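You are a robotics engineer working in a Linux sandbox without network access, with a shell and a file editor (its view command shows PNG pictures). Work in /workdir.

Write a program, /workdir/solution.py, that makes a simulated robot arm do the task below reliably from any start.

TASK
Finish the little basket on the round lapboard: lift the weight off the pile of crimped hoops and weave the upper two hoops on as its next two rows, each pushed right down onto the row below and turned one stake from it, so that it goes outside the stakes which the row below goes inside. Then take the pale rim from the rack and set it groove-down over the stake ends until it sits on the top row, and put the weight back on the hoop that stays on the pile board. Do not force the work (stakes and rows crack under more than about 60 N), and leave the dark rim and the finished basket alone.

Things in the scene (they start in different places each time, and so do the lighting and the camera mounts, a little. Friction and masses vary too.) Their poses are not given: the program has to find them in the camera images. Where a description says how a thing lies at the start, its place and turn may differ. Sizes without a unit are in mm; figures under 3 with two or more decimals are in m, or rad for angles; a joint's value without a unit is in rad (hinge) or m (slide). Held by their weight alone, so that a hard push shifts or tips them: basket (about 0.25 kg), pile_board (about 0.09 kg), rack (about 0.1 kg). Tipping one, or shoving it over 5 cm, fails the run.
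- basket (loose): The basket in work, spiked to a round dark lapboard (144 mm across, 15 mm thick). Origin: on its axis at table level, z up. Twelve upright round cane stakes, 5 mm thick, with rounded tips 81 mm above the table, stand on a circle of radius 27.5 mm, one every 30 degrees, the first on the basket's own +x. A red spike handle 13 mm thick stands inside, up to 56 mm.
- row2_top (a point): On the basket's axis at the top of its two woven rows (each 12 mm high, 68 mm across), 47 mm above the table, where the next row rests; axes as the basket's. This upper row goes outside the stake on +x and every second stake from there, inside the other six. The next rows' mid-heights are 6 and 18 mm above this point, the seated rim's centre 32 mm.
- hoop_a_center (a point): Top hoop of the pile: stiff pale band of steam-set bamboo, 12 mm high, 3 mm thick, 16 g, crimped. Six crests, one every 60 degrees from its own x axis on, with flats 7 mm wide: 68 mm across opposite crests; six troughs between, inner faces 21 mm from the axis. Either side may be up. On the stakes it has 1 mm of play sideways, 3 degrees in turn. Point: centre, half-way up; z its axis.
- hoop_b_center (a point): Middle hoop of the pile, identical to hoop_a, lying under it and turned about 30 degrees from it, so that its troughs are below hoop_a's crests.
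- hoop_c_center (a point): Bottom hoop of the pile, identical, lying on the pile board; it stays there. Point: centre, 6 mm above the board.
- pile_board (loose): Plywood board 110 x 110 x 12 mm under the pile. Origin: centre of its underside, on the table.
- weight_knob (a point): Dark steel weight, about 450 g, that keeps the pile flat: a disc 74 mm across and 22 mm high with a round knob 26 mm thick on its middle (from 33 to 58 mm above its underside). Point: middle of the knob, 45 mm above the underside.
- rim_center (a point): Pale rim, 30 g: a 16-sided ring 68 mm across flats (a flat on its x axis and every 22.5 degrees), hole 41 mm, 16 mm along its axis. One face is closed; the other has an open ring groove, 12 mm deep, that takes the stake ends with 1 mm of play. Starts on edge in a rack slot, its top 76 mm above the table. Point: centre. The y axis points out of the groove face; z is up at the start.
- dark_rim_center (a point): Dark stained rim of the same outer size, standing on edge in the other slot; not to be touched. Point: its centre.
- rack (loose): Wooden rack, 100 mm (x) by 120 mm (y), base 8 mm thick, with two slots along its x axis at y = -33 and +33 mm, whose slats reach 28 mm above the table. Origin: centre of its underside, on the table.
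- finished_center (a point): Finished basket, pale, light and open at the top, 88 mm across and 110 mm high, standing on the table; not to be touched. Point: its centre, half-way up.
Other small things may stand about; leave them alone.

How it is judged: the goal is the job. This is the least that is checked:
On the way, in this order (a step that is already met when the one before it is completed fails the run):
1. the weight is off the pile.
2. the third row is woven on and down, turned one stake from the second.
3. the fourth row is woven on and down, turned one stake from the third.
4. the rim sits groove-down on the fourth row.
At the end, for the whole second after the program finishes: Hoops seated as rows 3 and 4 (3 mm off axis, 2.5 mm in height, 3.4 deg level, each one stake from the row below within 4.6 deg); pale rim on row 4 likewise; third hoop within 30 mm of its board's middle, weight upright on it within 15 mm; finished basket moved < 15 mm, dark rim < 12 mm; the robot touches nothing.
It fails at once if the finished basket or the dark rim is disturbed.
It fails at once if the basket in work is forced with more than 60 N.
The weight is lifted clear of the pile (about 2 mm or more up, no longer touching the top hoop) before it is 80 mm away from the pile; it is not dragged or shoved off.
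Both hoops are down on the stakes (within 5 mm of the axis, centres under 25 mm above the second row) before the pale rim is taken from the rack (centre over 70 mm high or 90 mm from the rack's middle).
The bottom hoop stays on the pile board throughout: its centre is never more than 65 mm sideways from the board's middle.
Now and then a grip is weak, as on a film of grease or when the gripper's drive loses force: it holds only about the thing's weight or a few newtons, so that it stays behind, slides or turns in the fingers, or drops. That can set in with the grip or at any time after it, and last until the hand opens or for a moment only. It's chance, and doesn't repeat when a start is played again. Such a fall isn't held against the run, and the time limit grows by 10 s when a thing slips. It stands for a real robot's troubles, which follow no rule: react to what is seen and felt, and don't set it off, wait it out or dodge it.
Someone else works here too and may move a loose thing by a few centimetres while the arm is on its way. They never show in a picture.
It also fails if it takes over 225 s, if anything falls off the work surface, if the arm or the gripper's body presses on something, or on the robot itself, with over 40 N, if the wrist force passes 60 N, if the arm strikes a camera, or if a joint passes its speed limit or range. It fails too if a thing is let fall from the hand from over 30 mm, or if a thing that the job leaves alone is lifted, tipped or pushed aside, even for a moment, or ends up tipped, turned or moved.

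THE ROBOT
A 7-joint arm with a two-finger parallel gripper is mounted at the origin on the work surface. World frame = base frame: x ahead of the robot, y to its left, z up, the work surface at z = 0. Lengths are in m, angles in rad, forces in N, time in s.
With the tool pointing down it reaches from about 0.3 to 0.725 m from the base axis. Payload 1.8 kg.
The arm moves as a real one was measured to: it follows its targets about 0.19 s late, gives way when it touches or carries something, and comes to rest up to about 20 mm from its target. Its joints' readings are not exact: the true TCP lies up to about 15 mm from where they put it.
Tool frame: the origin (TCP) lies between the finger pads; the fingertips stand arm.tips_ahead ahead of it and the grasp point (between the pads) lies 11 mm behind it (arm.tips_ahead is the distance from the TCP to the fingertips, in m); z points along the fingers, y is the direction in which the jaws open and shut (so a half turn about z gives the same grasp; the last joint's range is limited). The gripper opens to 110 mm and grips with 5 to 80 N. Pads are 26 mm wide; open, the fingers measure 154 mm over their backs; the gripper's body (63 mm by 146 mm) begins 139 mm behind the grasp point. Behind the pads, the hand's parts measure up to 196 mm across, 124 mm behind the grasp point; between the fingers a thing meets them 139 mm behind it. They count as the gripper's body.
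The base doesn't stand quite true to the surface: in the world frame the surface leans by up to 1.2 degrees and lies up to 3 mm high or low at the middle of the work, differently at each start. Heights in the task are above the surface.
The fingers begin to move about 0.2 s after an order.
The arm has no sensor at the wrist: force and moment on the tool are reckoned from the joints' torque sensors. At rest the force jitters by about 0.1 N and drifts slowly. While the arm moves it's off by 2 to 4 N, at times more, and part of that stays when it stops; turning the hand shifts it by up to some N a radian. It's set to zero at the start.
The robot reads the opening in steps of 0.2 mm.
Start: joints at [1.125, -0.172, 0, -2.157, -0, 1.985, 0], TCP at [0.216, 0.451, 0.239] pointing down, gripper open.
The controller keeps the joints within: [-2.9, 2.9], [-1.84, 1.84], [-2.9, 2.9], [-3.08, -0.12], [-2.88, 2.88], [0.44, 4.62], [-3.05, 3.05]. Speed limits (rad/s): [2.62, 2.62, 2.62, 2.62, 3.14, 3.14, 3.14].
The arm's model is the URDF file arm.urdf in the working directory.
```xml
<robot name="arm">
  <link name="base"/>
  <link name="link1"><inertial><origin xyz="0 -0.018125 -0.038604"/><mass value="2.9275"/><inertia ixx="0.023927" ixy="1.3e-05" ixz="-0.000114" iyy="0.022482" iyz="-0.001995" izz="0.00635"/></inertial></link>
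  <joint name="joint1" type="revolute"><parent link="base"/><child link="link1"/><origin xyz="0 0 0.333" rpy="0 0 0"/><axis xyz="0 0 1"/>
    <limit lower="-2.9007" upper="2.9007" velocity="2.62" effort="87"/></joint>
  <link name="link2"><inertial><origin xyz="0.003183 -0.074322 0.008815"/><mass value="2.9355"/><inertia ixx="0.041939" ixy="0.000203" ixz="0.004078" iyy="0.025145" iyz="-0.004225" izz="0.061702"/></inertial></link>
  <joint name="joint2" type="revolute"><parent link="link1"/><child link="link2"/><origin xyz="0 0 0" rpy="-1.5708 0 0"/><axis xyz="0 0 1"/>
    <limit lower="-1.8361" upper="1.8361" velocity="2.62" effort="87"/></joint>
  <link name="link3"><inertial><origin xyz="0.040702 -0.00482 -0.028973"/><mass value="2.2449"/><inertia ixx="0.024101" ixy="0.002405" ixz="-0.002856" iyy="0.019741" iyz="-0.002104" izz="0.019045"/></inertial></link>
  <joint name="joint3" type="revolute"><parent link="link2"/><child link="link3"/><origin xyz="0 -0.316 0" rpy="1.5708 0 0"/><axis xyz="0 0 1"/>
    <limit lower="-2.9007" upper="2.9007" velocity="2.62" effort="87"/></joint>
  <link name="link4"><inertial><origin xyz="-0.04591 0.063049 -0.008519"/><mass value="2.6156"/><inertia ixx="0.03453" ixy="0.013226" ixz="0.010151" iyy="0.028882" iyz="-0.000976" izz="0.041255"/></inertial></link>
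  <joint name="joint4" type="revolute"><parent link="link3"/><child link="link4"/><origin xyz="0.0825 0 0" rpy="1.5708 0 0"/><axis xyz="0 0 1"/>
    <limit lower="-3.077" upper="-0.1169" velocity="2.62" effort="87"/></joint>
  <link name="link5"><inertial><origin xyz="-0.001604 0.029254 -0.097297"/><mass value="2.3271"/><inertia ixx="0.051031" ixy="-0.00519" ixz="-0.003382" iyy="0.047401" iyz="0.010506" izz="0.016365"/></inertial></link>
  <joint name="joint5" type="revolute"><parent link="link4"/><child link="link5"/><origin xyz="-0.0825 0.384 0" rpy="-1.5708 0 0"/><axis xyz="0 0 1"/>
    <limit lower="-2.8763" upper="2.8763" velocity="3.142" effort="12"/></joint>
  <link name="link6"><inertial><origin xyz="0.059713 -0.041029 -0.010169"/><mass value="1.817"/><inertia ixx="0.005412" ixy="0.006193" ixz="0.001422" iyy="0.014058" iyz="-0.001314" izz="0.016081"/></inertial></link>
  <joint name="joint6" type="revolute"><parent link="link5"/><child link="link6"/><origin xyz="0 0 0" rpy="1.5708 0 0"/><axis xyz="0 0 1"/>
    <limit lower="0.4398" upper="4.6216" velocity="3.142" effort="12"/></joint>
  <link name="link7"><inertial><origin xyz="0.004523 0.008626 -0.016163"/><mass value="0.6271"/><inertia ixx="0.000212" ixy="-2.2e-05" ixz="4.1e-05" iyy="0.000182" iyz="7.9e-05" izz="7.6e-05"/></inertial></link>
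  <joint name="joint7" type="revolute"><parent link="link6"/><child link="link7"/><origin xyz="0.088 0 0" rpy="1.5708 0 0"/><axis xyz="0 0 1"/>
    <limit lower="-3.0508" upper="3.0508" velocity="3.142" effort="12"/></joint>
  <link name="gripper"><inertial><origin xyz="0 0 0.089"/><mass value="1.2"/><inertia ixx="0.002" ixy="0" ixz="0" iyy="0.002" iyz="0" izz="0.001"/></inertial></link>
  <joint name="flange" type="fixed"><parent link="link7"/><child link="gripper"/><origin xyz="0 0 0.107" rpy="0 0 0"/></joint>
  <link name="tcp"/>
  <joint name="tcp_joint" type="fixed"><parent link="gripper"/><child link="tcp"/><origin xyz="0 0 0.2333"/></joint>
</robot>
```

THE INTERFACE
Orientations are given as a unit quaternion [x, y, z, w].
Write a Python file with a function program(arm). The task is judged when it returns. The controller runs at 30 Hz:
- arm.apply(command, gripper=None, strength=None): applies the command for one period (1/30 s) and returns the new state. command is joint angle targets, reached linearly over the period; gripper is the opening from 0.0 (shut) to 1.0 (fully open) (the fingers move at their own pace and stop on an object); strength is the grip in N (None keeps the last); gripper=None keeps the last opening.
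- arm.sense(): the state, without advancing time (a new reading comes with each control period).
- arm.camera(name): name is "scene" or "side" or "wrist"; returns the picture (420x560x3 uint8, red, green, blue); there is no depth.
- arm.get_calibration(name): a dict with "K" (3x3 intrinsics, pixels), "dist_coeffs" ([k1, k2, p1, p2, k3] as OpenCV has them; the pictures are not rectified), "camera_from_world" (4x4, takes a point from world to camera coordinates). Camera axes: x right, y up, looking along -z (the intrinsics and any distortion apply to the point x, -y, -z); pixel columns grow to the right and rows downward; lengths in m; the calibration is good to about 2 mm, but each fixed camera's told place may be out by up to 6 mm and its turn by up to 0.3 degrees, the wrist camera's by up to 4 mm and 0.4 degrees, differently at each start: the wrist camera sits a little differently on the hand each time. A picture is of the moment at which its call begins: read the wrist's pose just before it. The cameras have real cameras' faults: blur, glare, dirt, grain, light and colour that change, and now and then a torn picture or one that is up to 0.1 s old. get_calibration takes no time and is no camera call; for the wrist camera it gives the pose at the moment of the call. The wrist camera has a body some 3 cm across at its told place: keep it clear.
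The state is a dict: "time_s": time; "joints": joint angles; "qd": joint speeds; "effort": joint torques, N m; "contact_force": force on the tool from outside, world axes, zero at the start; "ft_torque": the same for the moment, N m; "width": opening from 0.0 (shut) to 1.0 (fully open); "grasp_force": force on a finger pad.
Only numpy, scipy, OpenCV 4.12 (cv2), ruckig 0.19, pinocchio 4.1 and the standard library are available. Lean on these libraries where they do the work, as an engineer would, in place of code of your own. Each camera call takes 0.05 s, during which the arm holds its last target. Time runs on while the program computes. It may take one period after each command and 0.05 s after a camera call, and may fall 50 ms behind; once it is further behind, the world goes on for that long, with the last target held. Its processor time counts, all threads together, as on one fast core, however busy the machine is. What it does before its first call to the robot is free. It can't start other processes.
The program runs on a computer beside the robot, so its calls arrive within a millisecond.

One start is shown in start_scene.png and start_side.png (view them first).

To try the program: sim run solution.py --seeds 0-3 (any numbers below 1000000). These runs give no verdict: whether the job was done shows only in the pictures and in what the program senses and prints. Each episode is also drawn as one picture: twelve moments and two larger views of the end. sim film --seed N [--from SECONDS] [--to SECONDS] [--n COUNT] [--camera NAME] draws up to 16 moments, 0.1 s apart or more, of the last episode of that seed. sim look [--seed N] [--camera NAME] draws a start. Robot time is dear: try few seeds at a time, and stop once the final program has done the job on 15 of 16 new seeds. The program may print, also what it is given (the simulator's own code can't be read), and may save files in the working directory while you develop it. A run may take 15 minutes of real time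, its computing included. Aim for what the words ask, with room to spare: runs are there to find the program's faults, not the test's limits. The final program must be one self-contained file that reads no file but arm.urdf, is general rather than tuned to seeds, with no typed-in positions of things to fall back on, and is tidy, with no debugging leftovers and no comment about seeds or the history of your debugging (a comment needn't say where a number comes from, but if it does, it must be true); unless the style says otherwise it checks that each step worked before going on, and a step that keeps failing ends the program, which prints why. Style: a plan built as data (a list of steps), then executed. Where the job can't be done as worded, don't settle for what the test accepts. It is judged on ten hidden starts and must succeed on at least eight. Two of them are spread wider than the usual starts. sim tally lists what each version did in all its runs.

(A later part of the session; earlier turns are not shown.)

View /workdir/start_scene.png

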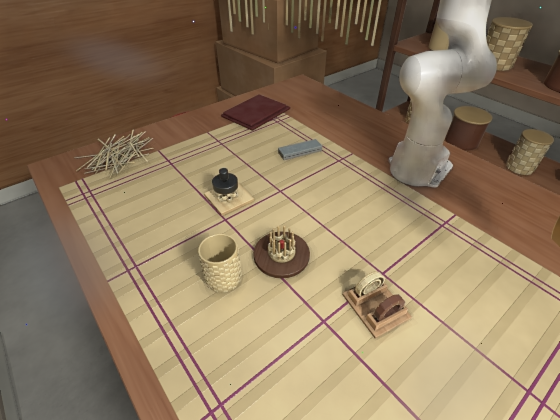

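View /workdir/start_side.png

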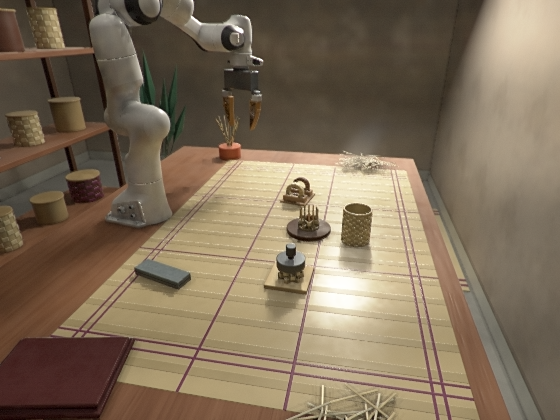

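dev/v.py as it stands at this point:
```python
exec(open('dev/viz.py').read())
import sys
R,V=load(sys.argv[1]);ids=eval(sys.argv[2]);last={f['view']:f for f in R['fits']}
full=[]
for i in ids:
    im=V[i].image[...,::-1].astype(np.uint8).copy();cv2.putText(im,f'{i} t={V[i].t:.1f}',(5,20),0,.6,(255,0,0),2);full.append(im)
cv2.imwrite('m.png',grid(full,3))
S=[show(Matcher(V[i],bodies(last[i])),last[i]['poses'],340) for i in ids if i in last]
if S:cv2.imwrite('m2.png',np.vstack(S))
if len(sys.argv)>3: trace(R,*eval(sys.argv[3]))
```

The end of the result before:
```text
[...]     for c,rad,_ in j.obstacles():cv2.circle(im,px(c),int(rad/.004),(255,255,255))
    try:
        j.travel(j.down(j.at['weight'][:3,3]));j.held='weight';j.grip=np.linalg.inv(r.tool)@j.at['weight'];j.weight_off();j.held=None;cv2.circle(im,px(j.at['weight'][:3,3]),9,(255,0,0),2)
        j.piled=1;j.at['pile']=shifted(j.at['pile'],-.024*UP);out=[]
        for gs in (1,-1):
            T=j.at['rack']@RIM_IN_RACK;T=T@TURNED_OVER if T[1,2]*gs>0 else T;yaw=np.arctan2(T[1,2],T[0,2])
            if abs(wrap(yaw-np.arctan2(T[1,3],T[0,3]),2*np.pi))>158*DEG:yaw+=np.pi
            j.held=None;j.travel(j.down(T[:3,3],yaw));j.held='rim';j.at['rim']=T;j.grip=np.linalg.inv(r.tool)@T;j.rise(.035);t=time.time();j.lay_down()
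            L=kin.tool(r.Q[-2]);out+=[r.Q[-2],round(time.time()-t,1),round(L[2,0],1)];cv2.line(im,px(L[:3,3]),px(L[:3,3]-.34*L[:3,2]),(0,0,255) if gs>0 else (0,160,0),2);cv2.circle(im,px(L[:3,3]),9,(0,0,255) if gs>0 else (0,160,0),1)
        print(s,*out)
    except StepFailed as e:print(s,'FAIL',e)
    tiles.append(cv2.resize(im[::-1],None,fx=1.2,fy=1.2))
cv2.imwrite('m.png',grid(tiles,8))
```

```bash
cd /workdir; cat dev/data/r78967.txt | cut -c1-220; echo; cat dev/data/r07703.txt | cut -c1-220; echo; cat dev/data/r49568.txt | cut -c1-200
```

View /workdir/pics/film_37_4.png

```text
   mount [-0.61  0.08 -2.11]
   basket 3 2 0.66 [625.92 -33.45  86.16  -0.25   1.55 -28.41] odds 0.076
   basket 4 2 0.77 [625.36 -34.22  89.45  -0.82   1.79 -28.62] odds 0.106
   locate 5 ('weight_shape', ()) [(0.68, 0.15, [433.1, -286.6, 98.2, -0.8, 1.8, -0.0])]
   locate 6 ('weight_shape', ()) [(0.8, 0.14, [433.2, -287.1, 99.5, -0.8, 1.8, -0.0])]
   grasp weight 22.4 12.8 [ -0.1   -0.11  -3.7   -0.02   0.06 -16.73]
 14.7 s  lift the weight off the pile: it slipped out of the fingers
   locate 7 ('weight_shape', ()) [(0.38, 0.51, [274.9, -178.6, 37.8, -0.8, 1.8, -0.0]), (0.39, 0.5, [279.2, -180.3, 45.4, -0.8, 1.8, -0.0]), (0.38, 0.56, [282.3, -182.5, 61.3, -0.8, 1.8, -0.0])]
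   locate 8 ('weight_shape', ()) [(0.26, 0.63, [285.9, -179.2, 59.7, -0.8, 1.8, -0.0])]
 20.2 s  lift the weight off the pile: cannot reach [ 0.28 -0.18  0.1 ]
   locate 9 ('weight_shape', ()) [(0.38, 0.51, [283.9, -182.7, 52.4, -0.8, 1.8, -0.0])]
   locate 10 ('weight_shape', ()) [(0.26, 0.64, [284.7, -179.4, 58.1, -0.8, 1.8, -0.0])]
 25.4 s  lift the weight off the pile: the arm is at the end of its reach
   locate 11 ('weight_shape', ()) [(0.39, 0.49, [277.3, -177.8, 33.7, -0.8, 1.8, -0.0]), (0.38, 0.51, [283.1, -180.4, 52.4, -0.8, 1.8, -0.0])]
 28.8 s  lift the weight off the pile: nothing that looks right near [ 0.28 -0.18]
   locate 13 ('weight_shape', ()) [(0.4, 0.51, [279.6, -179.2, 39.9, -0.8, 1.8, -0.0]), (0.39, 0.5, [286.7, -182.2, 58.7, -0.8, 1.8, -0.0])]
 32.1 s  lift the weight off the pile: nothing that looks right near [ 0.28 -0.18]
   locate 15 ('weight_shape', ()) [(0.38, 0.5, [283.6, -183.5, 55.4, -0.8, 1.8, -0.0])]
 33.8 s  lift the weight off the pile: cannot reach [ 0.28 -0.18  0.09]

   mount [0.65 1.04 1.64]
   basket 3 2 0.61 [517.1  132.36  88.13  -1.36   0.63  23.18] odds 0.068
   basket 4 2 0.77 [515.63 131.15  89.32  -2.27   0.48  22.79] odds 0.192
   locate 5 ('weight_shape', ()) [(0.81, 0.12, [497.8, -202.9, 96.5, -2.3, 0.5, -0.0])]
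   locate 6 ('weight_shape', ()) [(0.86, 0.16, [497.4, -203.2, 96.7, -2.3, 0.5, -0.0])]
   grasp weight 22.4 12.2 [  0.14  -0.17  -3.85  -0.03   0.06 -11.06]
   locate 7 ('hoop_shape', (3,)) [(0.53, 0.46, [499.1, -202.1, 44.0, -2.3, 0.5, -5.8])]
   grasp hoop 64.7 23.1 [ -0.21  -0.49   0.32   0.     0.05 -30.14]
 24.9 s  weave the third row: it slipped out of the fingers
     ring 8 0.37 0.49 [ 496.79 -201.68   42.68   -5.01    3.42   -5.6 ] [ 496.79 -201.68   42.68   -5.01    3.42   -5.6 ]
     ring 8 0.5 0.37 [ 550.65 -244.73   36.49   29.21  -49.22   31.44] [ 552.33 -246.16   23.33   29.21  -49.22   31.44]
     ring 8 0.27 0.61 [ 549.37 -310.29   37.93    0.22  -57.29   -0.28] [ 549.37 -310.29   37.93    0.22  -57.29   -0.28]
     ring 8 0.38 0.37 [ 541.83 -157.13   36.51   47.01   32.73  -53.25] [ 542.96 -155.21   25.15   47.01   32.73  -53.25]
     ring 8 0.21 0.66 [ 460.22 -273.84   34.9   -43.4   -24.94   -0.6 ] [ 459.92 -274.22   33.    -43.4   -24.94   -0.6 ]
     ring 9 0.22 0.36 [ 557.97 -240.36   43.78   29.93  -48.67   31.04] [ 557.97 -240.36   43.78   29.93  -48.67   31.04]
     ring 10 0.28 0.42 [ 531.15 -272.72   49.16   31.09  -46.91   29.11] [ 531.15 -272.72   49.16   31.09  -46.91   29.11]
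     ring 11 0.29 0.38 [ 529.58 -276.26   50.67   31.17  -46.53   28.26] [ 529.58 -276.26   50.67   31.17  -46.53   28.26]
   grasp hoop 0.5 37.6 [  0.22  -0.05   0.15  55.64   0.3  -83.89]
 39.6 s  weave the third row: the fingers did not shut on the hoop
     ring 12 0.34 0.4 [ 493.92 -202.18   40.37   -0.97   -1.21   -6.03] [ 493.92 -202.18   40.37   -0.97   -1.21   -6.03]
     ring 12 0.2 0.86 [ 550.85 -269.97   17.25  -11.44   10.37   13.03] [ 551.17 -269.54    7.7   -11.44   10.37   13.03]
     ring 12 0.19 0.82 [ 545.28 -218.9    25.72   -2.68   -1.9   -17.78] [ 545.28 -218.9    25.72   -2.68   -1.9   -17.78]
     ring 12 0.21 0.76 [ 488.94 -255.32   10.62    0.83    4.09   23.34] [ 488.65 -255.15    8.6     0.83    4.09   23.34]
     ring 12 0.27 0.43 [ 519.9  -269.26   39.39   31.02  -48.16   32.91] [ 519.9  -269.26   39.39   31.02  -48.16   32.91]
     ring 12 0.36 0.56 [ 497.42 -369.71   37.11   56.18   -0.46  -34.61] [ 495.46 -373.65   22.33   56.18   -0.46  -34.61]
     ring 12 0.31 0.55 [ 462.85 -354.81   37.07   50.09  -26.56  -38.67] [ 460.77 -356.71   28.47   50.09  -26.56  -38.67]
     ring 12 0.36 0.36 [ 541.49 -164.39   36.81   46.58   32.74  -51.15] [ 541.6  -158.04   20.11   46.58   32.74  -51.15]
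     ring 13 0.07 0.22 [ 539.92 -158.31   42.22   47.38   30.99  -59.91] [ 539.92 -158.31   42.22   47.38   30.99  -59.91]
     ring 13 0.24 0.49 [ 545.14 -164.1    38.44   47.57   31.85  -56.18] [ 545.14 -164.1    38.44   47.57   31.85  -56.18]
     ring 14 0.3 0.32 [ 557.39 -149.6    55.14   47.2    30.93  -61.97] [ 557.39 -149.6    55.14   47.2    30.93  -61.97]
     ring 15 0.27 0.5 [ 562.29 -150.77   59.7    46.93   30.17  -64.29] [ 562.29 -150.77   59.7    46.93   30.17  -64.29]
   grasp hoop 0.5 51.1 [ 0.19  0.13  0.06 55.39 -0.28 98.12]
 53.1 s  weave the third row: the fingers did not shut on the hoop
     ring 16 0.34 0.36 [ 497.29 -203.8    41.62   -2.      7.16   -5.04] [ 497.29 -203.8    41.62   -2.      7.16   -5.04]
     ring 16 0.5 0.33 [ 558.02 -238.87   46.04   26.91  -50.58   27.25] [ 558.02 -238.87   46.04   26.91  -50.58   27.25]
     ring 16 0.25 0.36 [ 547.56 -157.37   38.92   48.09   31.09  -58.3 ] [ 547.56 -157.37   38.92   48.09   31.09  -58.3 ]
     ring 16 0.36 0.42 [ 494.35 -203.48   38.88   19.27    9.54   -8.08] [ 494.35 -203.48   38.88   19.27    9.54   -8.08]
     ring 16 0.23 0.75 [ 562.25 -248.05   34.59  -19.18   45.37  -18.03] [ 562.17 -248.71   32.24  -19.18   45.37  -18.03]
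     ring 17 0.2 0.42 [ 559.38 -242.64   52.16   29.59  -49.     34.65] [ 559.38 -242.64   52.16   29.59  -49.     34.65]
   grasp hoop 0.5 61.8 [  0.45  -0.35   0.34  57.16  -0.1  -95.93]
 63.8 s  weave the third row: the fingers did not shut on the hoop
     ring 18 0.4 0.32 [ 492.   -201.25   31.39    6.89   -1.59   -5.52] [ 492.   -201.25   31.39    6.89   -1.59   -5.52]
     ring 18 0.42 0.32 [ 493.64 -202.62   38.21    5.92    3.31   -5.28] [ 493.64 -202.62   38.21    5.92    3.31   -5.28]
     ring 18 0.4 0.4 [ 493.02 -203.55   32.4     2.01   11.88   -4.75] [ 493.02 -203.55   32.4     2.01   11.88   -4.75]
     ring 18 0.25 0.34 [ 535.06 -258.24   38.42   30.59  -48.44   31.69] [ 535.06 -258.24   38.42   30.59  -48.44   31.69]
     ring 18 0.19 0.35 [ 647.84 -322.51   39.05    0.02  -56.29    0.18] [ 647.84 -322.51   39.05    0.02  -56.29    0.18]
     ring 19 0.32 0.39 [ 496.91 -201.79   42.17   -3.7     1.81   -5.21] [ 496.91 -201.79   42.17   -3.7     1.81   -5.21]
     ring 20 0.31 0.43 [ 496.66 -199.97   42.68   -0.52   -0.41   -5.58] [ 496.66 -199.97   42.68   -0.52   -0.41   -5.58]
     ring 20 0.13 0.81 [ 500.57 -251.18   41.65  -18.84    7.07   -0.56] [ 500.57 -251.18   41.65  -18.84    7.07   -0.56]
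   grasp hoop 64.7 73.9 [ -0.07  -0.25   4.2    1.94  -0.29 -30.1 ]
   lay [ 352.   -128.      3.26] -20 0
 74.8 s  weave the third row: it slipped out of the fingers
     ring 21 0.39 0.51 [ 497.54 -201.12   43.79   -2.78    4.12   -5.97] [ 497.54 -201.12   43.79   -2.78    4.12   -5.97]
     ring 21 0.5 0.4 [ 549.44 -245.68   36.38   29.31  -49.21   31.24] [ 549.95 -246.13   32.57   29.31  -49.21   31.24]
     ring 21 0.27 0.59 [ 545.3  -310.8    36.56    0.23  -57.28   -0.51] [ 545.3  -310.81   36.53    0.23  -57.28   -0.51]
     ring 21 0.37 0.38 [ 540.82 -155.8    38.32   47.18   32.47  -53.33] [ 540.82 -155.8    38.32   47.18   32.47  -53.33]
     ring 21 0.3 0.67 [ 499.36 -277.56   39.05   35.85  -44.68   40.38] [ 499.36 -277.56   39.05   35.85  -44.68   40.38]
     ring 22 0.24 0.36 [ 557.5  -239.55   38.7    29.85  -48.78   31.04] [ 557.5  -239.55   38.7    29.85  -48.78   31.04]
     ring 23 0.23 0.48 [ 529.44 -273.38   41.78   31.49  -47.3    30.29] [ 529.44 -273.38   41.78   31.49  -47.3    30.29]
     ring 24 0.27 0.45 [ 529.79 -276.82   51.44   32.49  -45.73   30.56] [ 529.79 -276.82   51.44   32.49  -45.73   30.56]
     ring 25 0.32 0.45 [ 531.05 -278.03   58.11   32.26  -45.64   30.64] [ 531.05 -278.03   58.11   32.26  -45.64   30.64]
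   grasp hoop 0.5 88.6 [  0.18   0.06   0.25  55.49   0.35 -84.88]
 90.5 s  weave the third row: the fingers did not shut on the hoop

   mount [1.97 2.89 0.89]
   basket 3 2 0.67 [578.87 -26.88  85.78   1.35   0.85 -20.41] odds 0.023
   basket 4 2 0.79 [577.57 -27.36  85.2    0.71   1.14 -20.23] odds 0.101
   locate 5 ('weight_shape', ()) [(0.74, 0.24, [501.4, -367.0, 94.0, 0.7, 1.1, -0.0])]
   locate 6 ('weight_shape', ()) [(0.74, 0.21, [501.6, -367.1, 95.1, 0.7, 1.1, -0.0])]
   grasp weight 22.4 12.9 [  0.19   0.18  -3.96  -0.04  -0.01 -18.1 ]
   locate 7 ('hoop_shape', (3,)) [(0.43, 0.4, [501.4, -367.9, 46.1, 0.7, 1.2, 8.6])]
   grasp hoop 62.5 23.7 [  0.05  -0.18   0.16  -0.09   0.04 -30.01]
 26.1 s  weave the third row: it slipped out of the fingers
     ring 8 0.57 0.33 [ 510.42 -278.13   17.14    1.53    7.25   14.61] [ 510.42 -278.13   17.14    1.53    7.25   14.61]
     ring 8 0.64 0.35 [ 510.37 -277.56   19.63   15.77    5.51   13.11] [ 510.1  -278.11   16.34   15.77    5.51   13.11]
     ring 8 0.6 0.37 [ 510.89 -277.99   21.89    9.34   18.54   12.57] [ 510.49 -278.83   16.97    9.34   18.54   12.57]
     ring 8 0.59 0.36 [ 510.64 -277.27   18.99    6.88   -0.19   14.04] [ 510.64 -277.27   18.99    6.88   -0.19   14.04]
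     ring 9 0.53 0.27 [ 509.13 -277.83   17.82   -0.45   12.41   15.03] [ 509.13 -277.83   17.82   -0.45   12.41   15.03]
     ring 10 0.51 0.39 [ 510.25 -276.15   17.5    -0.73   12.93   15.41] [ 510.23 -276.06   17.19   -0.73   12.93   15.41]
   grasp hoop 62.5 38.4 [  0.07  -0.13   4.09 -11.76  -1.75 -90.05]
   basket 11 2 0.76 [577.53 -27.94  84.72   0.36   1.14 -20.33] odds 0.111
   slip? 0 0.53 0.53
   both 11 [577.65 -28.04  85.29   0.44   1.22 -20.36] [ -0.53  -0.32   4.18 -10.76   0.85 -90.29] rel [-69.17   0.87  25.8    1.45  -2.57  89.83] 0.29
   both 12 [577.13 -28.42  85.52   0.47   1.25 -20.47] [  0.54  -0.04   5.8  -11.35   0.8  -90.27] rel [ 1.25  0.48 10.96 -0.64 -0.01 90.08] 0.29
   start [-0.13 -0.17 10.11 -0.13  0.05 90.05]
   end [  0.59   0.32 -27.6   -0.07  -0.02  90.02] high 0.4 48.3
   seated 13 [0.19 0.4  0.61]
   locate 14 ('hoop_shape', (2,)) [(0.47, 0.33, [501.9, -368.9, 36.8, 0.7, 1.1, 36.3])]
   grasp hoop 62.5 56.7 [  0.02  -0.01   0.31  -0.05   0.02 -29.91]
   basket 15 3 0.72 [578.54 -26.76  85.88   1.53   1.13 -20.5 ] odds 0.16
   slip? 7 0.21 0.18
   both 15 [578.7  -26.84  87.27   1.79   1.14 -20.48] [  0.86  -0.24   0.07   0.49   0.66 -30.19] rel [-60.24 -36.06  22.5   -0.33  -0.61  60.29] 0.22
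   both 16 [578.58 -27.44  86.36   1.75   1.06 -20.28] [  0.5   -0.15   0.17   0.62   0.29 -30.36] rel [-0.15  0.42 13.83 -0.08  0.45 59.95] 0.14
   start [ 0.09 -0.28 10.14  0.02  0.05 59.99]
   end [ -0.05   0.15 -17.43  -0.06  -0.02  60.05] high -1.4 66.4
   seated 17 [0.23 0.46 0.3 ]
   locate 18 ('rack_shape', ()) [(0.46, 0.44, [469.3, 271.3, 47.1, 0.7, 1.1, -165.4])]
   locate 19 ('rack_shape', ()) [(0.56, 0.37, [464.1, 266.4, 44.7, 0.7, 1.1, -165.6])]
   groove 19 0.01 0.01 [-6 -3 -1  0  1  1  0  0  0  0  0  2  5  9 11 12 13]
   locate 20 ('rack_shape', ()) [(0.53, 0.52, [468.7, 272.7, 45.1, 0.7, 1.1, -165.4])]
   grasp rim 64.3 80.2 [ -0.03  -0.62   0.24  57.3    0.01 -89.99]
   lay [384.   112.     4.21] 76 60
     ring 21 0.65 0.2 [396.58 108.71  13.03   0.71   1.14  -0.01] [396.58 108.71  13.03   0.71   1.14  -0.01]
     ring 22 0.58 0.24 [395.23 110.63  13.01   0.71   1.14  -0.01] [395.23 110.63  13.01   0.71   1.14  -0.01]
   groove 22 -0.03 -0.03 [-37 -23 -13  -6  -3  -1   0   0   0   0   1   0  -2  -5 -11 -17 -25]
   short -1.1
   grasp rim 64.6 106.4 [-0.6  -0.28  1.07  0.08  0.05  7.95]
   basket 23 4 0.73 [579.09 -27.24  87.36   2.59   1.13 -20.45] odds 0.104
   slip? 14 0.47 0.25
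   both 23 [579.2  -27.24  88.67   2.56   1.24 -20.36] [ 1.   -0.06  1.29 -1.61 -0.79  8.01] rel [-53.99 -41.75  23.    -2.3   -0.77  29.93] 0.26
   both 24 [578.92 -28.14  86.67   2.23   1.25 -20.42] [ 0.82 -0.22  1.14 -2.01 -0.06  7.98] rel [-0.26  0.94 17.02  0.45 -0.72 30.11] 0.23
   start [-0.16  0.02 12.3   0.01 -0.04 30.03]
   end [-0.06  0.15 -3.25 -0.04  0.01 30.04] high -1.3 116.0
   seated 25 [0.14 0.52 0.23]
   locate 26 ('weight_shape', ()) [(0.59, 0.3, [337.6, -418.0, 51.3, 0.7, 1.1, -0.0])]
   grasp weight 19.8 125.1 [  0.45   0.    -3.8   -0.11   0.04 -25.52]
   locate 27 ('hoop_shape', (1,)) [(0.54, 0.33, [502.0, -369.6, 24.5, 0.7, 1.1, 65.1])]
   locate 27 ('board_shape', ()) [(0.36, 0.21, [497.9, -366.6, 18.5, 0.7, 1.2, 97.5])]
   locate 28 ('board_shape', ()) [(0.35, 0.27, [497.9, -368.0, 18.5, 0.7, 1.2, 97.3])]
   locate 29 ('weight_shape', ()) [(0.8, 0.21, [502.1, -372.2, 72.1, 0.7, 1.1, -0.0])]
   locate 29 ('board_shape', ()) [(0.38, 0.36, [496.7, -368.3, 18.5, 0.7, 1.2, 97.3])]
   final [-0.55 -3.64 -3.38] [-1.22 -1.68  0.  ] [ 4.06 -2.97]
```

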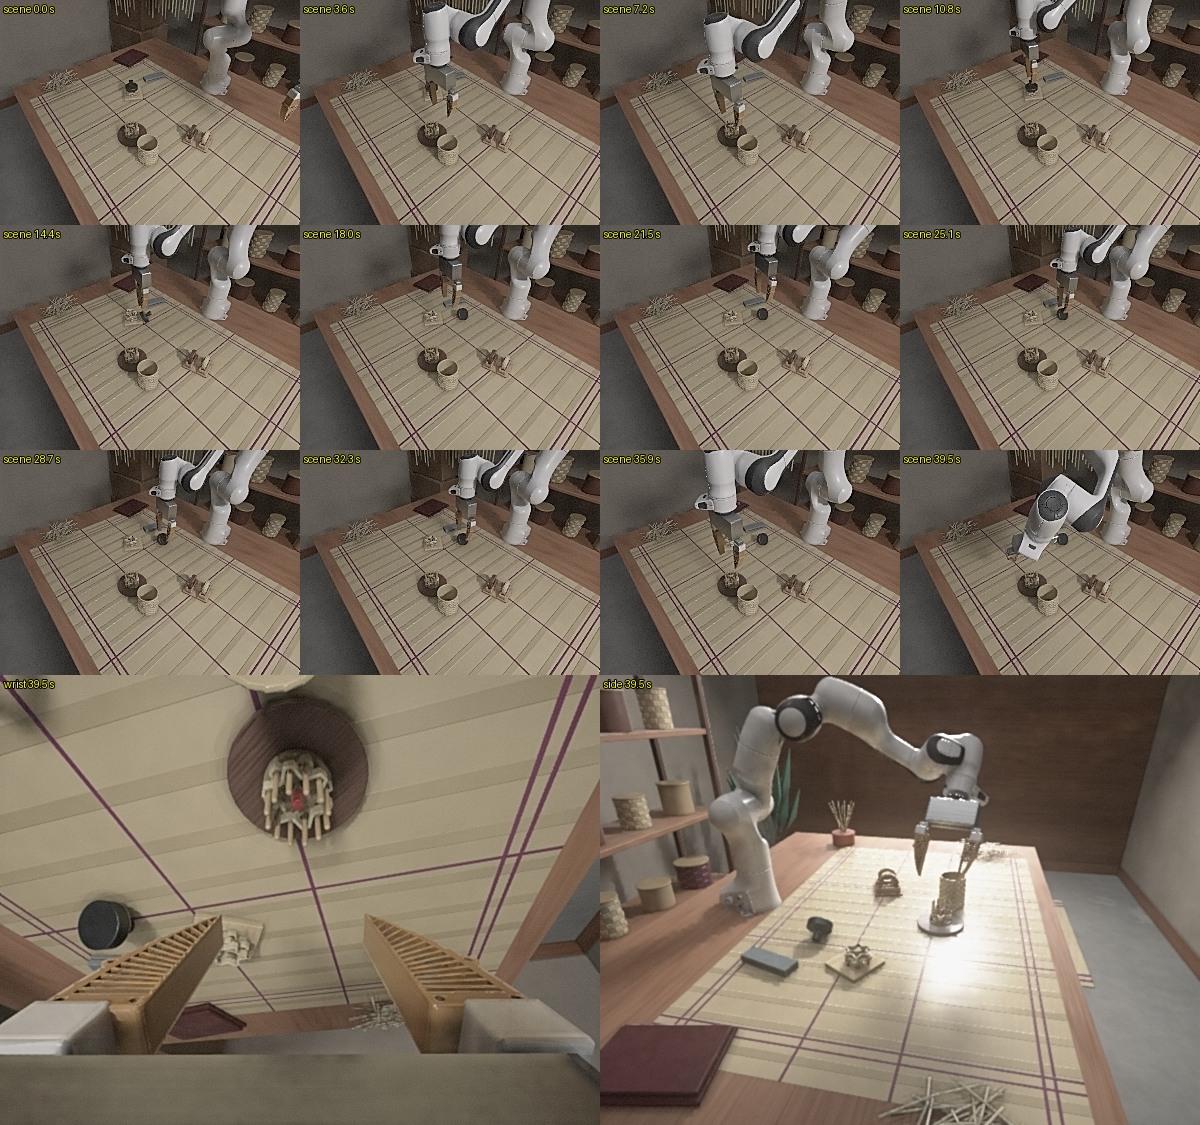

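```bash
cd /workdir; python dev/v.py r07703 "[7,8,12,18,20,21]" "(72,76,2)" | cut -c1-170; cp m.png m3.png; python dev/v.py r78967 "[7,8,9]"; python - <<'E'
import cv2,numpy as np
cv2.imwrite('m.png',np.vstack([cv2.imread('m3.png'),cv2.imread('m.png')]))
E
python dev/v.py r49568 "[20,21,22]" "(80,107,15)" | cut -c1-150 >/tmp/tr.txt; cat /tmp/tr.txt;  python dev/v.py r78967 "[7,8,9]"; python - <<'E'
import cv2,numpy as np
cv2.imwrite('m.png',np.vstack([cv2.imread('m3.png'),cv2.imread('m.png')]))
E
```

View /workdir/m.png

```text
72.03 [ 495.67 -200.58   78.21] [ 0.27 -0.88  3.58 -0.02 -0.03  0.08] [-0.78 -0.08  0.79] 94.1 0.0
72.09 [ 495.51 -200.21   76.36] [ 0.12 -0.51  1.73 -0.01  0.01  0.09] [-0.74 -0.04  0.3 ] 94.1 0.0
72.16 [ 495.3  -200.13   74.91] [-0.1  -0.43  0.28  0.01  0.06  0.09] [-0.59 -0.98  0.09] 93.9 0.0
72.22 [ 495.23 -200.     74.05] [-0.17 -0.3  -0.58  0.02  0.08  0.09] [-0.52 -0.95  0.25] 93.9 0.0
72.29 [ 495.12 -199.85   73.85] [-0.28 -0.15 -0.58  0.02  0.08  0.06] [-0.79 -1.11  0.3 ] 93.9 0.0
72.36 [ 495.18 -199.81   73.96] [-0.28 -0.1   0.86  0.02  0.07  0.04] [-0.62 -0.87  0.38] 93.9 0.0
72.42 [ 495.25 -199.85   74.03] [-0.3  -0.11  3.39  0.01  0.06  0.02] [-0.77 -1.12  0.46] 93.9 0.0
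72.49 [ 495.4  -199.91   73.87] [-0.26 -0.16  5.9  -0.01  0.01  0.01] [-0.88 -1.23  0.93] 93.9 0.0
72.56 [ 495.59 -199.95   73.05] [-0.17 -0.17  7.75 -0.02 -0.05 -0.01] [-1.11 -1.14  0.79] 93.9 0.0
72.62 [ 495.69 -199.95   71.39] [-0.17 -0.16  8.74 -0.02 -0.09 -0.03] [-1.35 -1.38  0.84] 93.9 0.0
72.69 [ 495.66 -199.98   69.01] [-0.31 -0.16  9.03 -0.03 -0.09 -0.03] [-1.39 -1.16  0.54] 93.9 0.0
72.76 [ 495.6  -200.     66.16] [-0.49 -0.15  8.85 -0.03 -0.08 -0.03] [-1.86 -1.41  0.57] 93.9 0.0
72.83 [ 495.55 -199.99   63.09] [-0.63 -0.13  8.45 -0.03 -0.05 -0.03] [-1.82 -1.12  0.26] 93.9 0.0
72.89 [ 495.66 -199.94   60.06] [-0.63 -0.05  8.08 -0.01 -0.02 -0.05] [-1.68 -1.2   0.69] 93.9 0.0
72.96 [ 496.02 -199.95   57.18] [-0.38 -0.04  7.84  0.   -0.02 -0.05] [-1.09 -1.07 -0.08] 93.9 0.0
73.03 [ 496.34 -200.02   54.38] [-0.14 -0.09  7.05  0.01 -0.01 -0.05] [-1.18 -0.88  0.16] 93.9 0.0
73.09 [ 496.53 -200.15   51.65] [ 0.02 -0.21  4.96 -0.   -0.01 -0.05] [-1.15 -1.    0.26] 93.9 0.0
73.16 [ 496.44 -200.18   49.08] [-0.07 -0.25  2.4  -0.    0.01 -0.05] [-0.92 -0.99 -0.25] 93.9 0.0
73.22 [ 496.07 -200.06   47.12] [-0.44 -0.13  0.45  0.02  0.08 -0.05] [-0.96 -0.75 -1.17] 93.9 0.0
73.29 [ 495.28 -199.74   46.52] [-1.23  0.19 -0.15  0.05  0.16 -0.04] [-1.48 -0.39 -0.35] 93.9 0.0
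73.36 [ 495.37 -199.78   46.53] [-1.13  0.15 -0.14  0.04  0.15 -0.04] [-1.1  -0.91 -0.13] 93.9 0.0
73.42 [ 495.78 -199.95   46.67] [-0.72 -0.02 -0.    0.02  0.08 -0.04] [-1.53 -0.36 -0.26] 93.9 0.0
73.49 [ 496.12 -200.08   46.8 ] [-0.38 -0.15  0.13  0.    0.04 -0.04] [-1.34 -0.39 -0.62] 93.9 0.0
73.56 [ 496.37 -200.18   46.86] [-0.13 -0.24  0.19 -0.01  0.02 -0.03] [-1.53 -0.43 -0.71] 93.9 0.0
73.62 [ 496.4  -200.2    46.86] [-0.1  -0.26  0.19 -0.01  0.02 -0.03] [-1.57 -0.74 -0.64] 93.9 0.0
73.69 [ 496.4  -200.19   46.86] [-0.1  -0.25  0.19 -0.01  0.02 -0.03] [-1.52 -0.61 -0.92] 93.9 0.0
73.76 [ 496.4  -200.2    46.86] [-0.1  -0.26  0.19 -0.01  0.02 -0.04] [-1.9  -0.34 -0.76] 79.8 0.0
73.83 [ 496.41 -200.18   46.86] [-0.1  -0.25  0.19 -0.01  0.02 -0.03] [-1.6  -0.39 -0.83] 64.7 25.0
73.89 [ 496.4  -200.19   46.87] [-0.1  -0.25  0.19 -0.01  0.02 -0.03] [-1.66 -0.33 -0.83] 64.7 25.0
73.96 [ 496.4  -200.18   46.86] [-0.1  -0.25  0.16 -0.    0.02 -0.03] [-1.84 -0.57 -0.79] 64.7 25.0
74.03 [ 496.41 -200.19   46.87] [-0.06 -0.27 -0.47 -0.01  0.02 -0.04] [-1.71 -0.4  -0.95] 64.7 25.0
74.09 [ 496.43 -200.2    46.88] [ 0.05 -0.29 -2.88 -0.01  0.01 -0.02] [-1.76 -0.39 -0.91] 64.7 25.0
74.16 [ 496.42 -200.2    46.91] [ 0.24 -0.34 -7.59 -0.01  0.01 -0.01] [-1.6  -0.35 -1.16] 64.7 25.0
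74.22 [ 496.26 -200.12   47.38] [  0.31  -0.3  -13.25   0.01   0.04  -0.01] [-1.86 -0.62 -1.81] 64.7 25.0
74.29 [ 496.12 -200.01   49.07] [  0.42  -0.25 -17.87   0.04   0.11  -0.01] [-1.43 -0.79 -2.24] 64.7 25.0
74.36 [ 496.11 -199.91   52.48] [  0.62  -0.19 -19.78   0.08   0.17  -0.  ] [-1.29 -0.9  -2.51] 64.7 25.0
74.42 [ 496.23 -199.84   57.61] [  0.87  -0.15 -17.85   0.11   0.19   0.  ] [-0.66 -1.25 -2.11] 64.7 25.0
74.49 [ 496.5  -199.86   63.8 ] [  1.18  -0.17 -12.74   0.11   0.15   0.02] [-0.31 -1.49 -1.32] 64.9 7.5
74.56 [ 496.61 -199.84   69.81] [ 1.29 -0.16 -6.83  0.06  0.03  0.01] [-0.8  -1.37 -0.2 ] 67.0 1.5
74.62 [ 496.42 -199.75   74.68] [ 1.11 -0.06 -1.97  0.02 -0.07  0.  ] [-0.48 -2.25  0.47] 67.0 1.2
74.69 [ 496.31 -199.7    77.95] [ 1.   -0.02  1.3  -0.02 -0.16 -0.  ] [-0.76 -1.62  0.39] 60.4 0.0
74.76 [ 496.15 -199.64   79.48] [ 0.84  0.04  2.83 -0.04 -0.22 -0.01] [-1.05 -1.39  0.23] 17.7 0.0
74.83 [ 496.05 -199.61   79.3 ] [ 0.76  0.06  2.64 -0.04 -0.21 -0.  ] [-0.59 -1.69 -0.13] 4.4 0.0
74.89 [ 495.77 -199.56   78.48] [ 0.48  0.11  1.83 -0.02 -0.14 -0.  ] [-0.33 -1.85 -0.12] 1.1 0.0
74.96 [ 495.56 -199.54   77.63] [ 0.27  0.13  0.98 -0.01 -0.08 -0.  ] [-0.42 -1.9   0.12] 0.5 0.0
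75.03 [ 495.37 -199.49   76.99] [ 0.08  0.19  0.34  0.01 -0.04 -0.  ] [-0.26 -1.9   0.  ] 0.5 0.0
75.09 [ 495.23 -199.45   76.59] [-0.06  0.22 -0.06  0.02 -0.    0.  ] [ 0.07 -1.61  0.19] 0.5 0.0
75.16 [ 495.16 -199.43   76.43] [-0.13  0.24 -0.23  0.02  0.02  0.01] [-0.04 -1.56  0.35] 0.5 0.0
75.22 [ 495.21 -199.45   76.44] [-0.09  0.22 -0.21  0.02  0.01  0.01] [ 0.04 -1.58  0.53] 0.5 0.0
75.29 [ 495.29 -199.49   76.51] [ 0.01  0.18 -0.34  0.01  0.    0.01] [-0.03 -1.86  0.59] 0.5 0.0
75.36 [ 495.34 -199.5    76.55] [ 0.11  0.16 -1.68  0.01 -0.    0.01] [-0.12 -1.65  0.61] 0.5 0.0
75.42 [ 495.33 -199.49   76.59] [ 0.25  0.14 -5.36  0.01 -0.    0.01] [-0.18 -1.9   0.31] 0.5 0.0
75.49 [ 495.18 -199.47   77.04] [  0.34   0.1  -11.07   0.02   0.03   0.02] [-0.04 -1.93  0.18] 0.5 0.0
75.56 [ 494.9  -199.55   78.52] [  0.36  -0.04 -17.1    0.02   0.11   0.03] [-0.28 -1.59 -0.58] 0.5 0.0
75.62 [ 494.57 -199.7    81.63] [  0.33  -0.25 -21.65   0.02   0.21  -0.  ] [-0.73 -1.89 -1.02] 0.5 0.0
75.69 [ 494.4  -199.82   86.72] [  0.43  -0.43 -23.19   0.05   0.28  -0.02] [-0.04 -1.98 -0.15] 0.5 0.0
75.76 [ 494.5  -199.76   93.56] [  0.71  -0.4  -20.78   0.07   0.28  -0.02] [ 0.42 -1.95  0.35] 0.5 0.0
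75.83 [ 494.74 -199.71  101.36] [  1.02  -0.37 -14.86   0.07   0.22  -0.01] [ 0.1  -1.89  0.72] 0.5 0.0
75.89 [ 494.94 -199.66  108.9 ] [ 1.24 -0.32 -7.71  0.04  0.09 -0.01] [ 0.21 -2.06  0.71] 0.5 0.0
75.96 [ 494.68 -199.47  114.73] [ 0.97 -0.14 -1.88 -0.01 -0.08 -0.  ] [-0.39 -2.33  0.32] 0.5 0.0
80.42 [476.68 240.65  46.11] [ -0.48  -0.32 -10.46  -0.04   0.06  -0.  ] [-2.13  3.38 -1.22] 64.3 30.0
80.92 [478.31 241.63  80.5 ] [ 0.87  0.19 -0.13 -0.05 -0.15 -0.07] [-3.35  4.97 -0.4 ] 64.3 30.0
81.62 [476.81 241.32  85.38] [ -0.64  -0.12 -19.91  -0.05   0.17  -0.01] [-3.74  4.01 -2.03] 64.3 30.0
82.12 [477.26 241.28 135.64] [ 2.35  3.35 -1.59  0.01 -0.21 -3.43] [-3.59  3.18  0.12] 64.3 30.0
82.62 [469.64 230.45 136.74] [ 3.81  5.11 -0.49 -0.09  0.03 -5.73] [-4.35  3.16 -0.44] 64.3 30.0
83.12 [460.9  217.62 137.49] [ 4.16  4.86  0.26 -0.1  -0.04 -5.75] [-1.07  3.41 -0.77] 64.3 30.0
83.62 [451.96 204.81 137.54] [ 4.3   4.63  0.31 -0.09 -0.08 -5.76] [-2.9   3.1  -2.22] 64.3 30.0
84.12 [442.87 192.21 137.65] [ 4.29  4.62  0.42 -0.08 -0.1  -5.74] [-1.92  1.55 -0.8 ] 64.3 30.0
84.62 [433.61 179.8  137.69] [ 4.12  4.79  0.46 -0.03 -0.09 -5.76] [-2.38  1.34 -0.77] 64.3 30.0
85.12 [424.36 167.24 137.71] [ 3.95  4.81  0.48 -0.   -0.07 -5.76] [-0.69  1.04 -0.13] 64.3 30.0
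85.62 [415.1  154.58 137.71] [ 3.78  4.73  0.48 -0.   -0.06 -5.76] [-0.9   0.53 -0.91] 64.3 30.0
86.12 [405.91 141.93 137.65] [ 3.68  4.66  0.42  0.   -0.05 -5.76] [-0.86  0.93  0.03] 64.3 30.0
86.62 [396.91 129.32 137.49] [ 3.76  4.64  0.26  0.02 -0.09 -5.76] [-1.02  0.33 -1.03] 64.3 30.0
87.12 [388.12 116.88 137.22] [ 3.6   4.16  1.57  0.06 -0.15 -5.03] [ 0.24  0.21 -0.45] 64.3 30.0
87.62 [383.83 112.28 110.45] [-0.17  0.28 15.81 -0.23 -0.16 -0.08] [1.25 1.38 1.49] 64.3 30.0
88.12 [385.01 112.42  89.88] [ 1.01  0.42  1.58 -2.94  0.92 -0.03] [-0.29  2.04  0.3 ] 64.3 30.0
88.62 [384.24 111.87  84.89] [ 0.24 -0.13  2.41 -2.84  0.89 -0.08] [0.76 1.82 0.36] 64.3 30.0
89.12 [383.69 112.06  79.31] [-0.31  0.06  2.65 -2.73  0.83 -0.11] [0.3  0.94 0.25] 64.3 30.0
89.62 [384.16 111.54  73.16] [ 0.16 -0.46  2.33 -2.79  0.76 -0.21] [ 0.43  1.25 -0.15] 64.3 30.0
90.12 [384.71 112.24  68.82] [ 0.71  0.24  3.81 -2.64  0.49 -0.35] [ 0.19  0.75 -1.35] 64.3 30.0
90.62 [385.28 113.58  64.77] [ 1.28  1.58  5.58 -2.27  0.31 -0.52] [ 0.42  0.11 -2.31] 64.3 30.0
91.12 [383.3  109.96  53.5 ] [-0.7  -2.04  0.06 -3.65  0.81  0.02] [ 0.63  1.65 -1.87] 64.3 30.0
91.62 [386.01 111.91  53.71] [ 2.01 -0.09  1.    0.73 -0.3  -0.61] [ 1.44  0.89 -2.12] 64.3 30.0
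92.12 [385.5  112.44  51.96] [ 1.59  0.59  6.48  0.33 -0.08 -0.2 ] [ 1.67  1.14 -1.43] 64.3 30.0
92.62 [384.89 111.14  34.19] [ 1.2  -0.37  6.2   0.07  0.09 -0.19] [ 1.53  1.18 -1.86] 64.3 30.0
93.12 [386.59 113.01  20.6 ] [ 3.11  1.86 10.11  0.95 -0.1  -0.26] [ 1.86 -1.1   2.71] 64.3 30.0
93.62 [387.38 115.75  20.5 ] [ 0.79  2.74 -0.1   0.81 -0.1  -0.14] [ 1.7   0.02 -2.19] 94.4 0.0
94.12 [388.11 115.31  21.13] [ 1.42  2.13 -7.78  0.78 -0.12 -0.22] [ 1.17 -0.26 -2.07] 100.0 0.0
94.62 [396.16 116.72  71.66] [ 8.95  2.71  1.07  1.67 -0.95 -0.6 ] [ 0.31  0.51 -0.89] 100.0 0.0
95.12 [386.82 115.03  70.2 ] [-0.38  1.02 -0.39 -0.12  0.07  0.16] [ 1.56  0.65 -0.62] 100.0 0.0
95.62 [388.86 114.8   73.08] [ 1.84  0.9   0.01  3.09 -0.97 -0.23] [ 0.63 -1.2  -1.62] 109.7 0.0
96.12 [386.12 114.11  73.54] [-0.46  0.5  -5.56  2.41 -0.29  0.72] [ 0.77 -0.87 -2.34] 110.0 0.0
96.62 [385.25 112.73  80.02] [-0.89 -0.61 -5.11  2.69 -0.25  0.54] [-0.09  0.41 -1.55] 110.0 0.0
97.12 [384.46 113.35  86.77] [-1.23  0.29 -4.38  2.84 -0.23  0.49] [ 0.37  0.11 -1.21] 110.0 0.0
97.62 [382.89 113.17  92.06] [-2.36  0.38 -5.13  2.79 -0.38  0.34] [ 0.29  0.35 -0.87] 110.0 0.0
98.12 [381.96 113.09  99.21] [-2.84  0.58 -4.    2.91 -0.37  0.29] [ 1.24 -0.17 -0.11] 110.0 0.0
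98.62 [381.73 112.51 105.13] [-2.63  0.28 -4.11  2.86 -0.44  0.22] [ 0.79 -0.37 -0.57] 110.0 0.0
99.12 [381.6  112.35 111.92] [-2.4   0.35 -2.25  1.57 -0.3   0.17] [ 1.15  0.17 -0.61] 110.0 0.0
99.62 [384.01 112.55 113.11] [ 0.39  0.6  -1.31  0.1   0.09  0.56] [ 0.85  0.06 -0.76] 110.0 0.0
100.12 [373.22 111.14 117.47] [ 14.58   2.41 -10.54   0.12   0.84  15.39] [ 1.37  0.75 -1.59] 110.0 0.0
100.62 [338.46 108.06 138.52] [ 9.58  3.16 -5.69  0.08  0.63 10.88] [-1.99  0.53  0.38] 110.0 0.0
101.12 [327.68 104.27 145.6 ] [ 0.43 -0.41  0.5  -0.07 -0.24  0.28] [-2.65  1.07  1.59] 110.0 0.0
101.98 [330.31 104.78 143.42] [-16.09  -1.22  21.39   0.    -0.39   0.15] [-3.34  1.34  1.9 ] 110.0 0.0
102.48 [384.12 106.94  78.95] [-12.6   -2.49  19.1    0.02  -0.91   0.15] [-1.1  -0.13  0.6 ] 110.0 0.0
102.98 [396.23 109.41  48.74] [-0.81 -0.04 -1.08 -0.04  0.39 -0.  ] [-1.65  1.08  0.3 ] 110.0 0.0
103.79 [397.49 109.75  48.55] [ 1.61 -1.09  5.1  -0.01  0.07 -0.11] [-1.75  1.05  0.72] 99.6 0.0
104.29 [395.2  110.84  41.98] [-0.38 -0.36  0.37 -0.03  0.08  0.01] [-1.34  1.36  0.37] 93.9 0.0
104.79 [395.02 110.84  35.41] [-0.42 -0.11  5.8  -0.03 -0.03  0.11] [-1.48  0.75  0.27] 93.9 0.0
105.29 [394.86 110.57  22.38] [-0.43 -0.14  5.26 -0.04  0.02  0.11] [-1.21  0.35 -0.14] 93.9 0.0
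105.79 [395.69 110.5   13.88] [ 0.22 -0.03  1.5  -0.02 -0.04  0.05] [-3.83  0.42  6.16] 93.9 3.1
106.29 [395.9  110.48  14.97] [ 0.27 -0.07 -0.92 -0.03 -0.03  0.01] [-2.17  1.4   0.59] 64.6 25.1
106.79 [395.64 111.06  18.62] [ -0.27   0.05 -20.41  -0.04   0.37  -0.01] [-2.85  1.07 -1.63] 64.4 25.0
```

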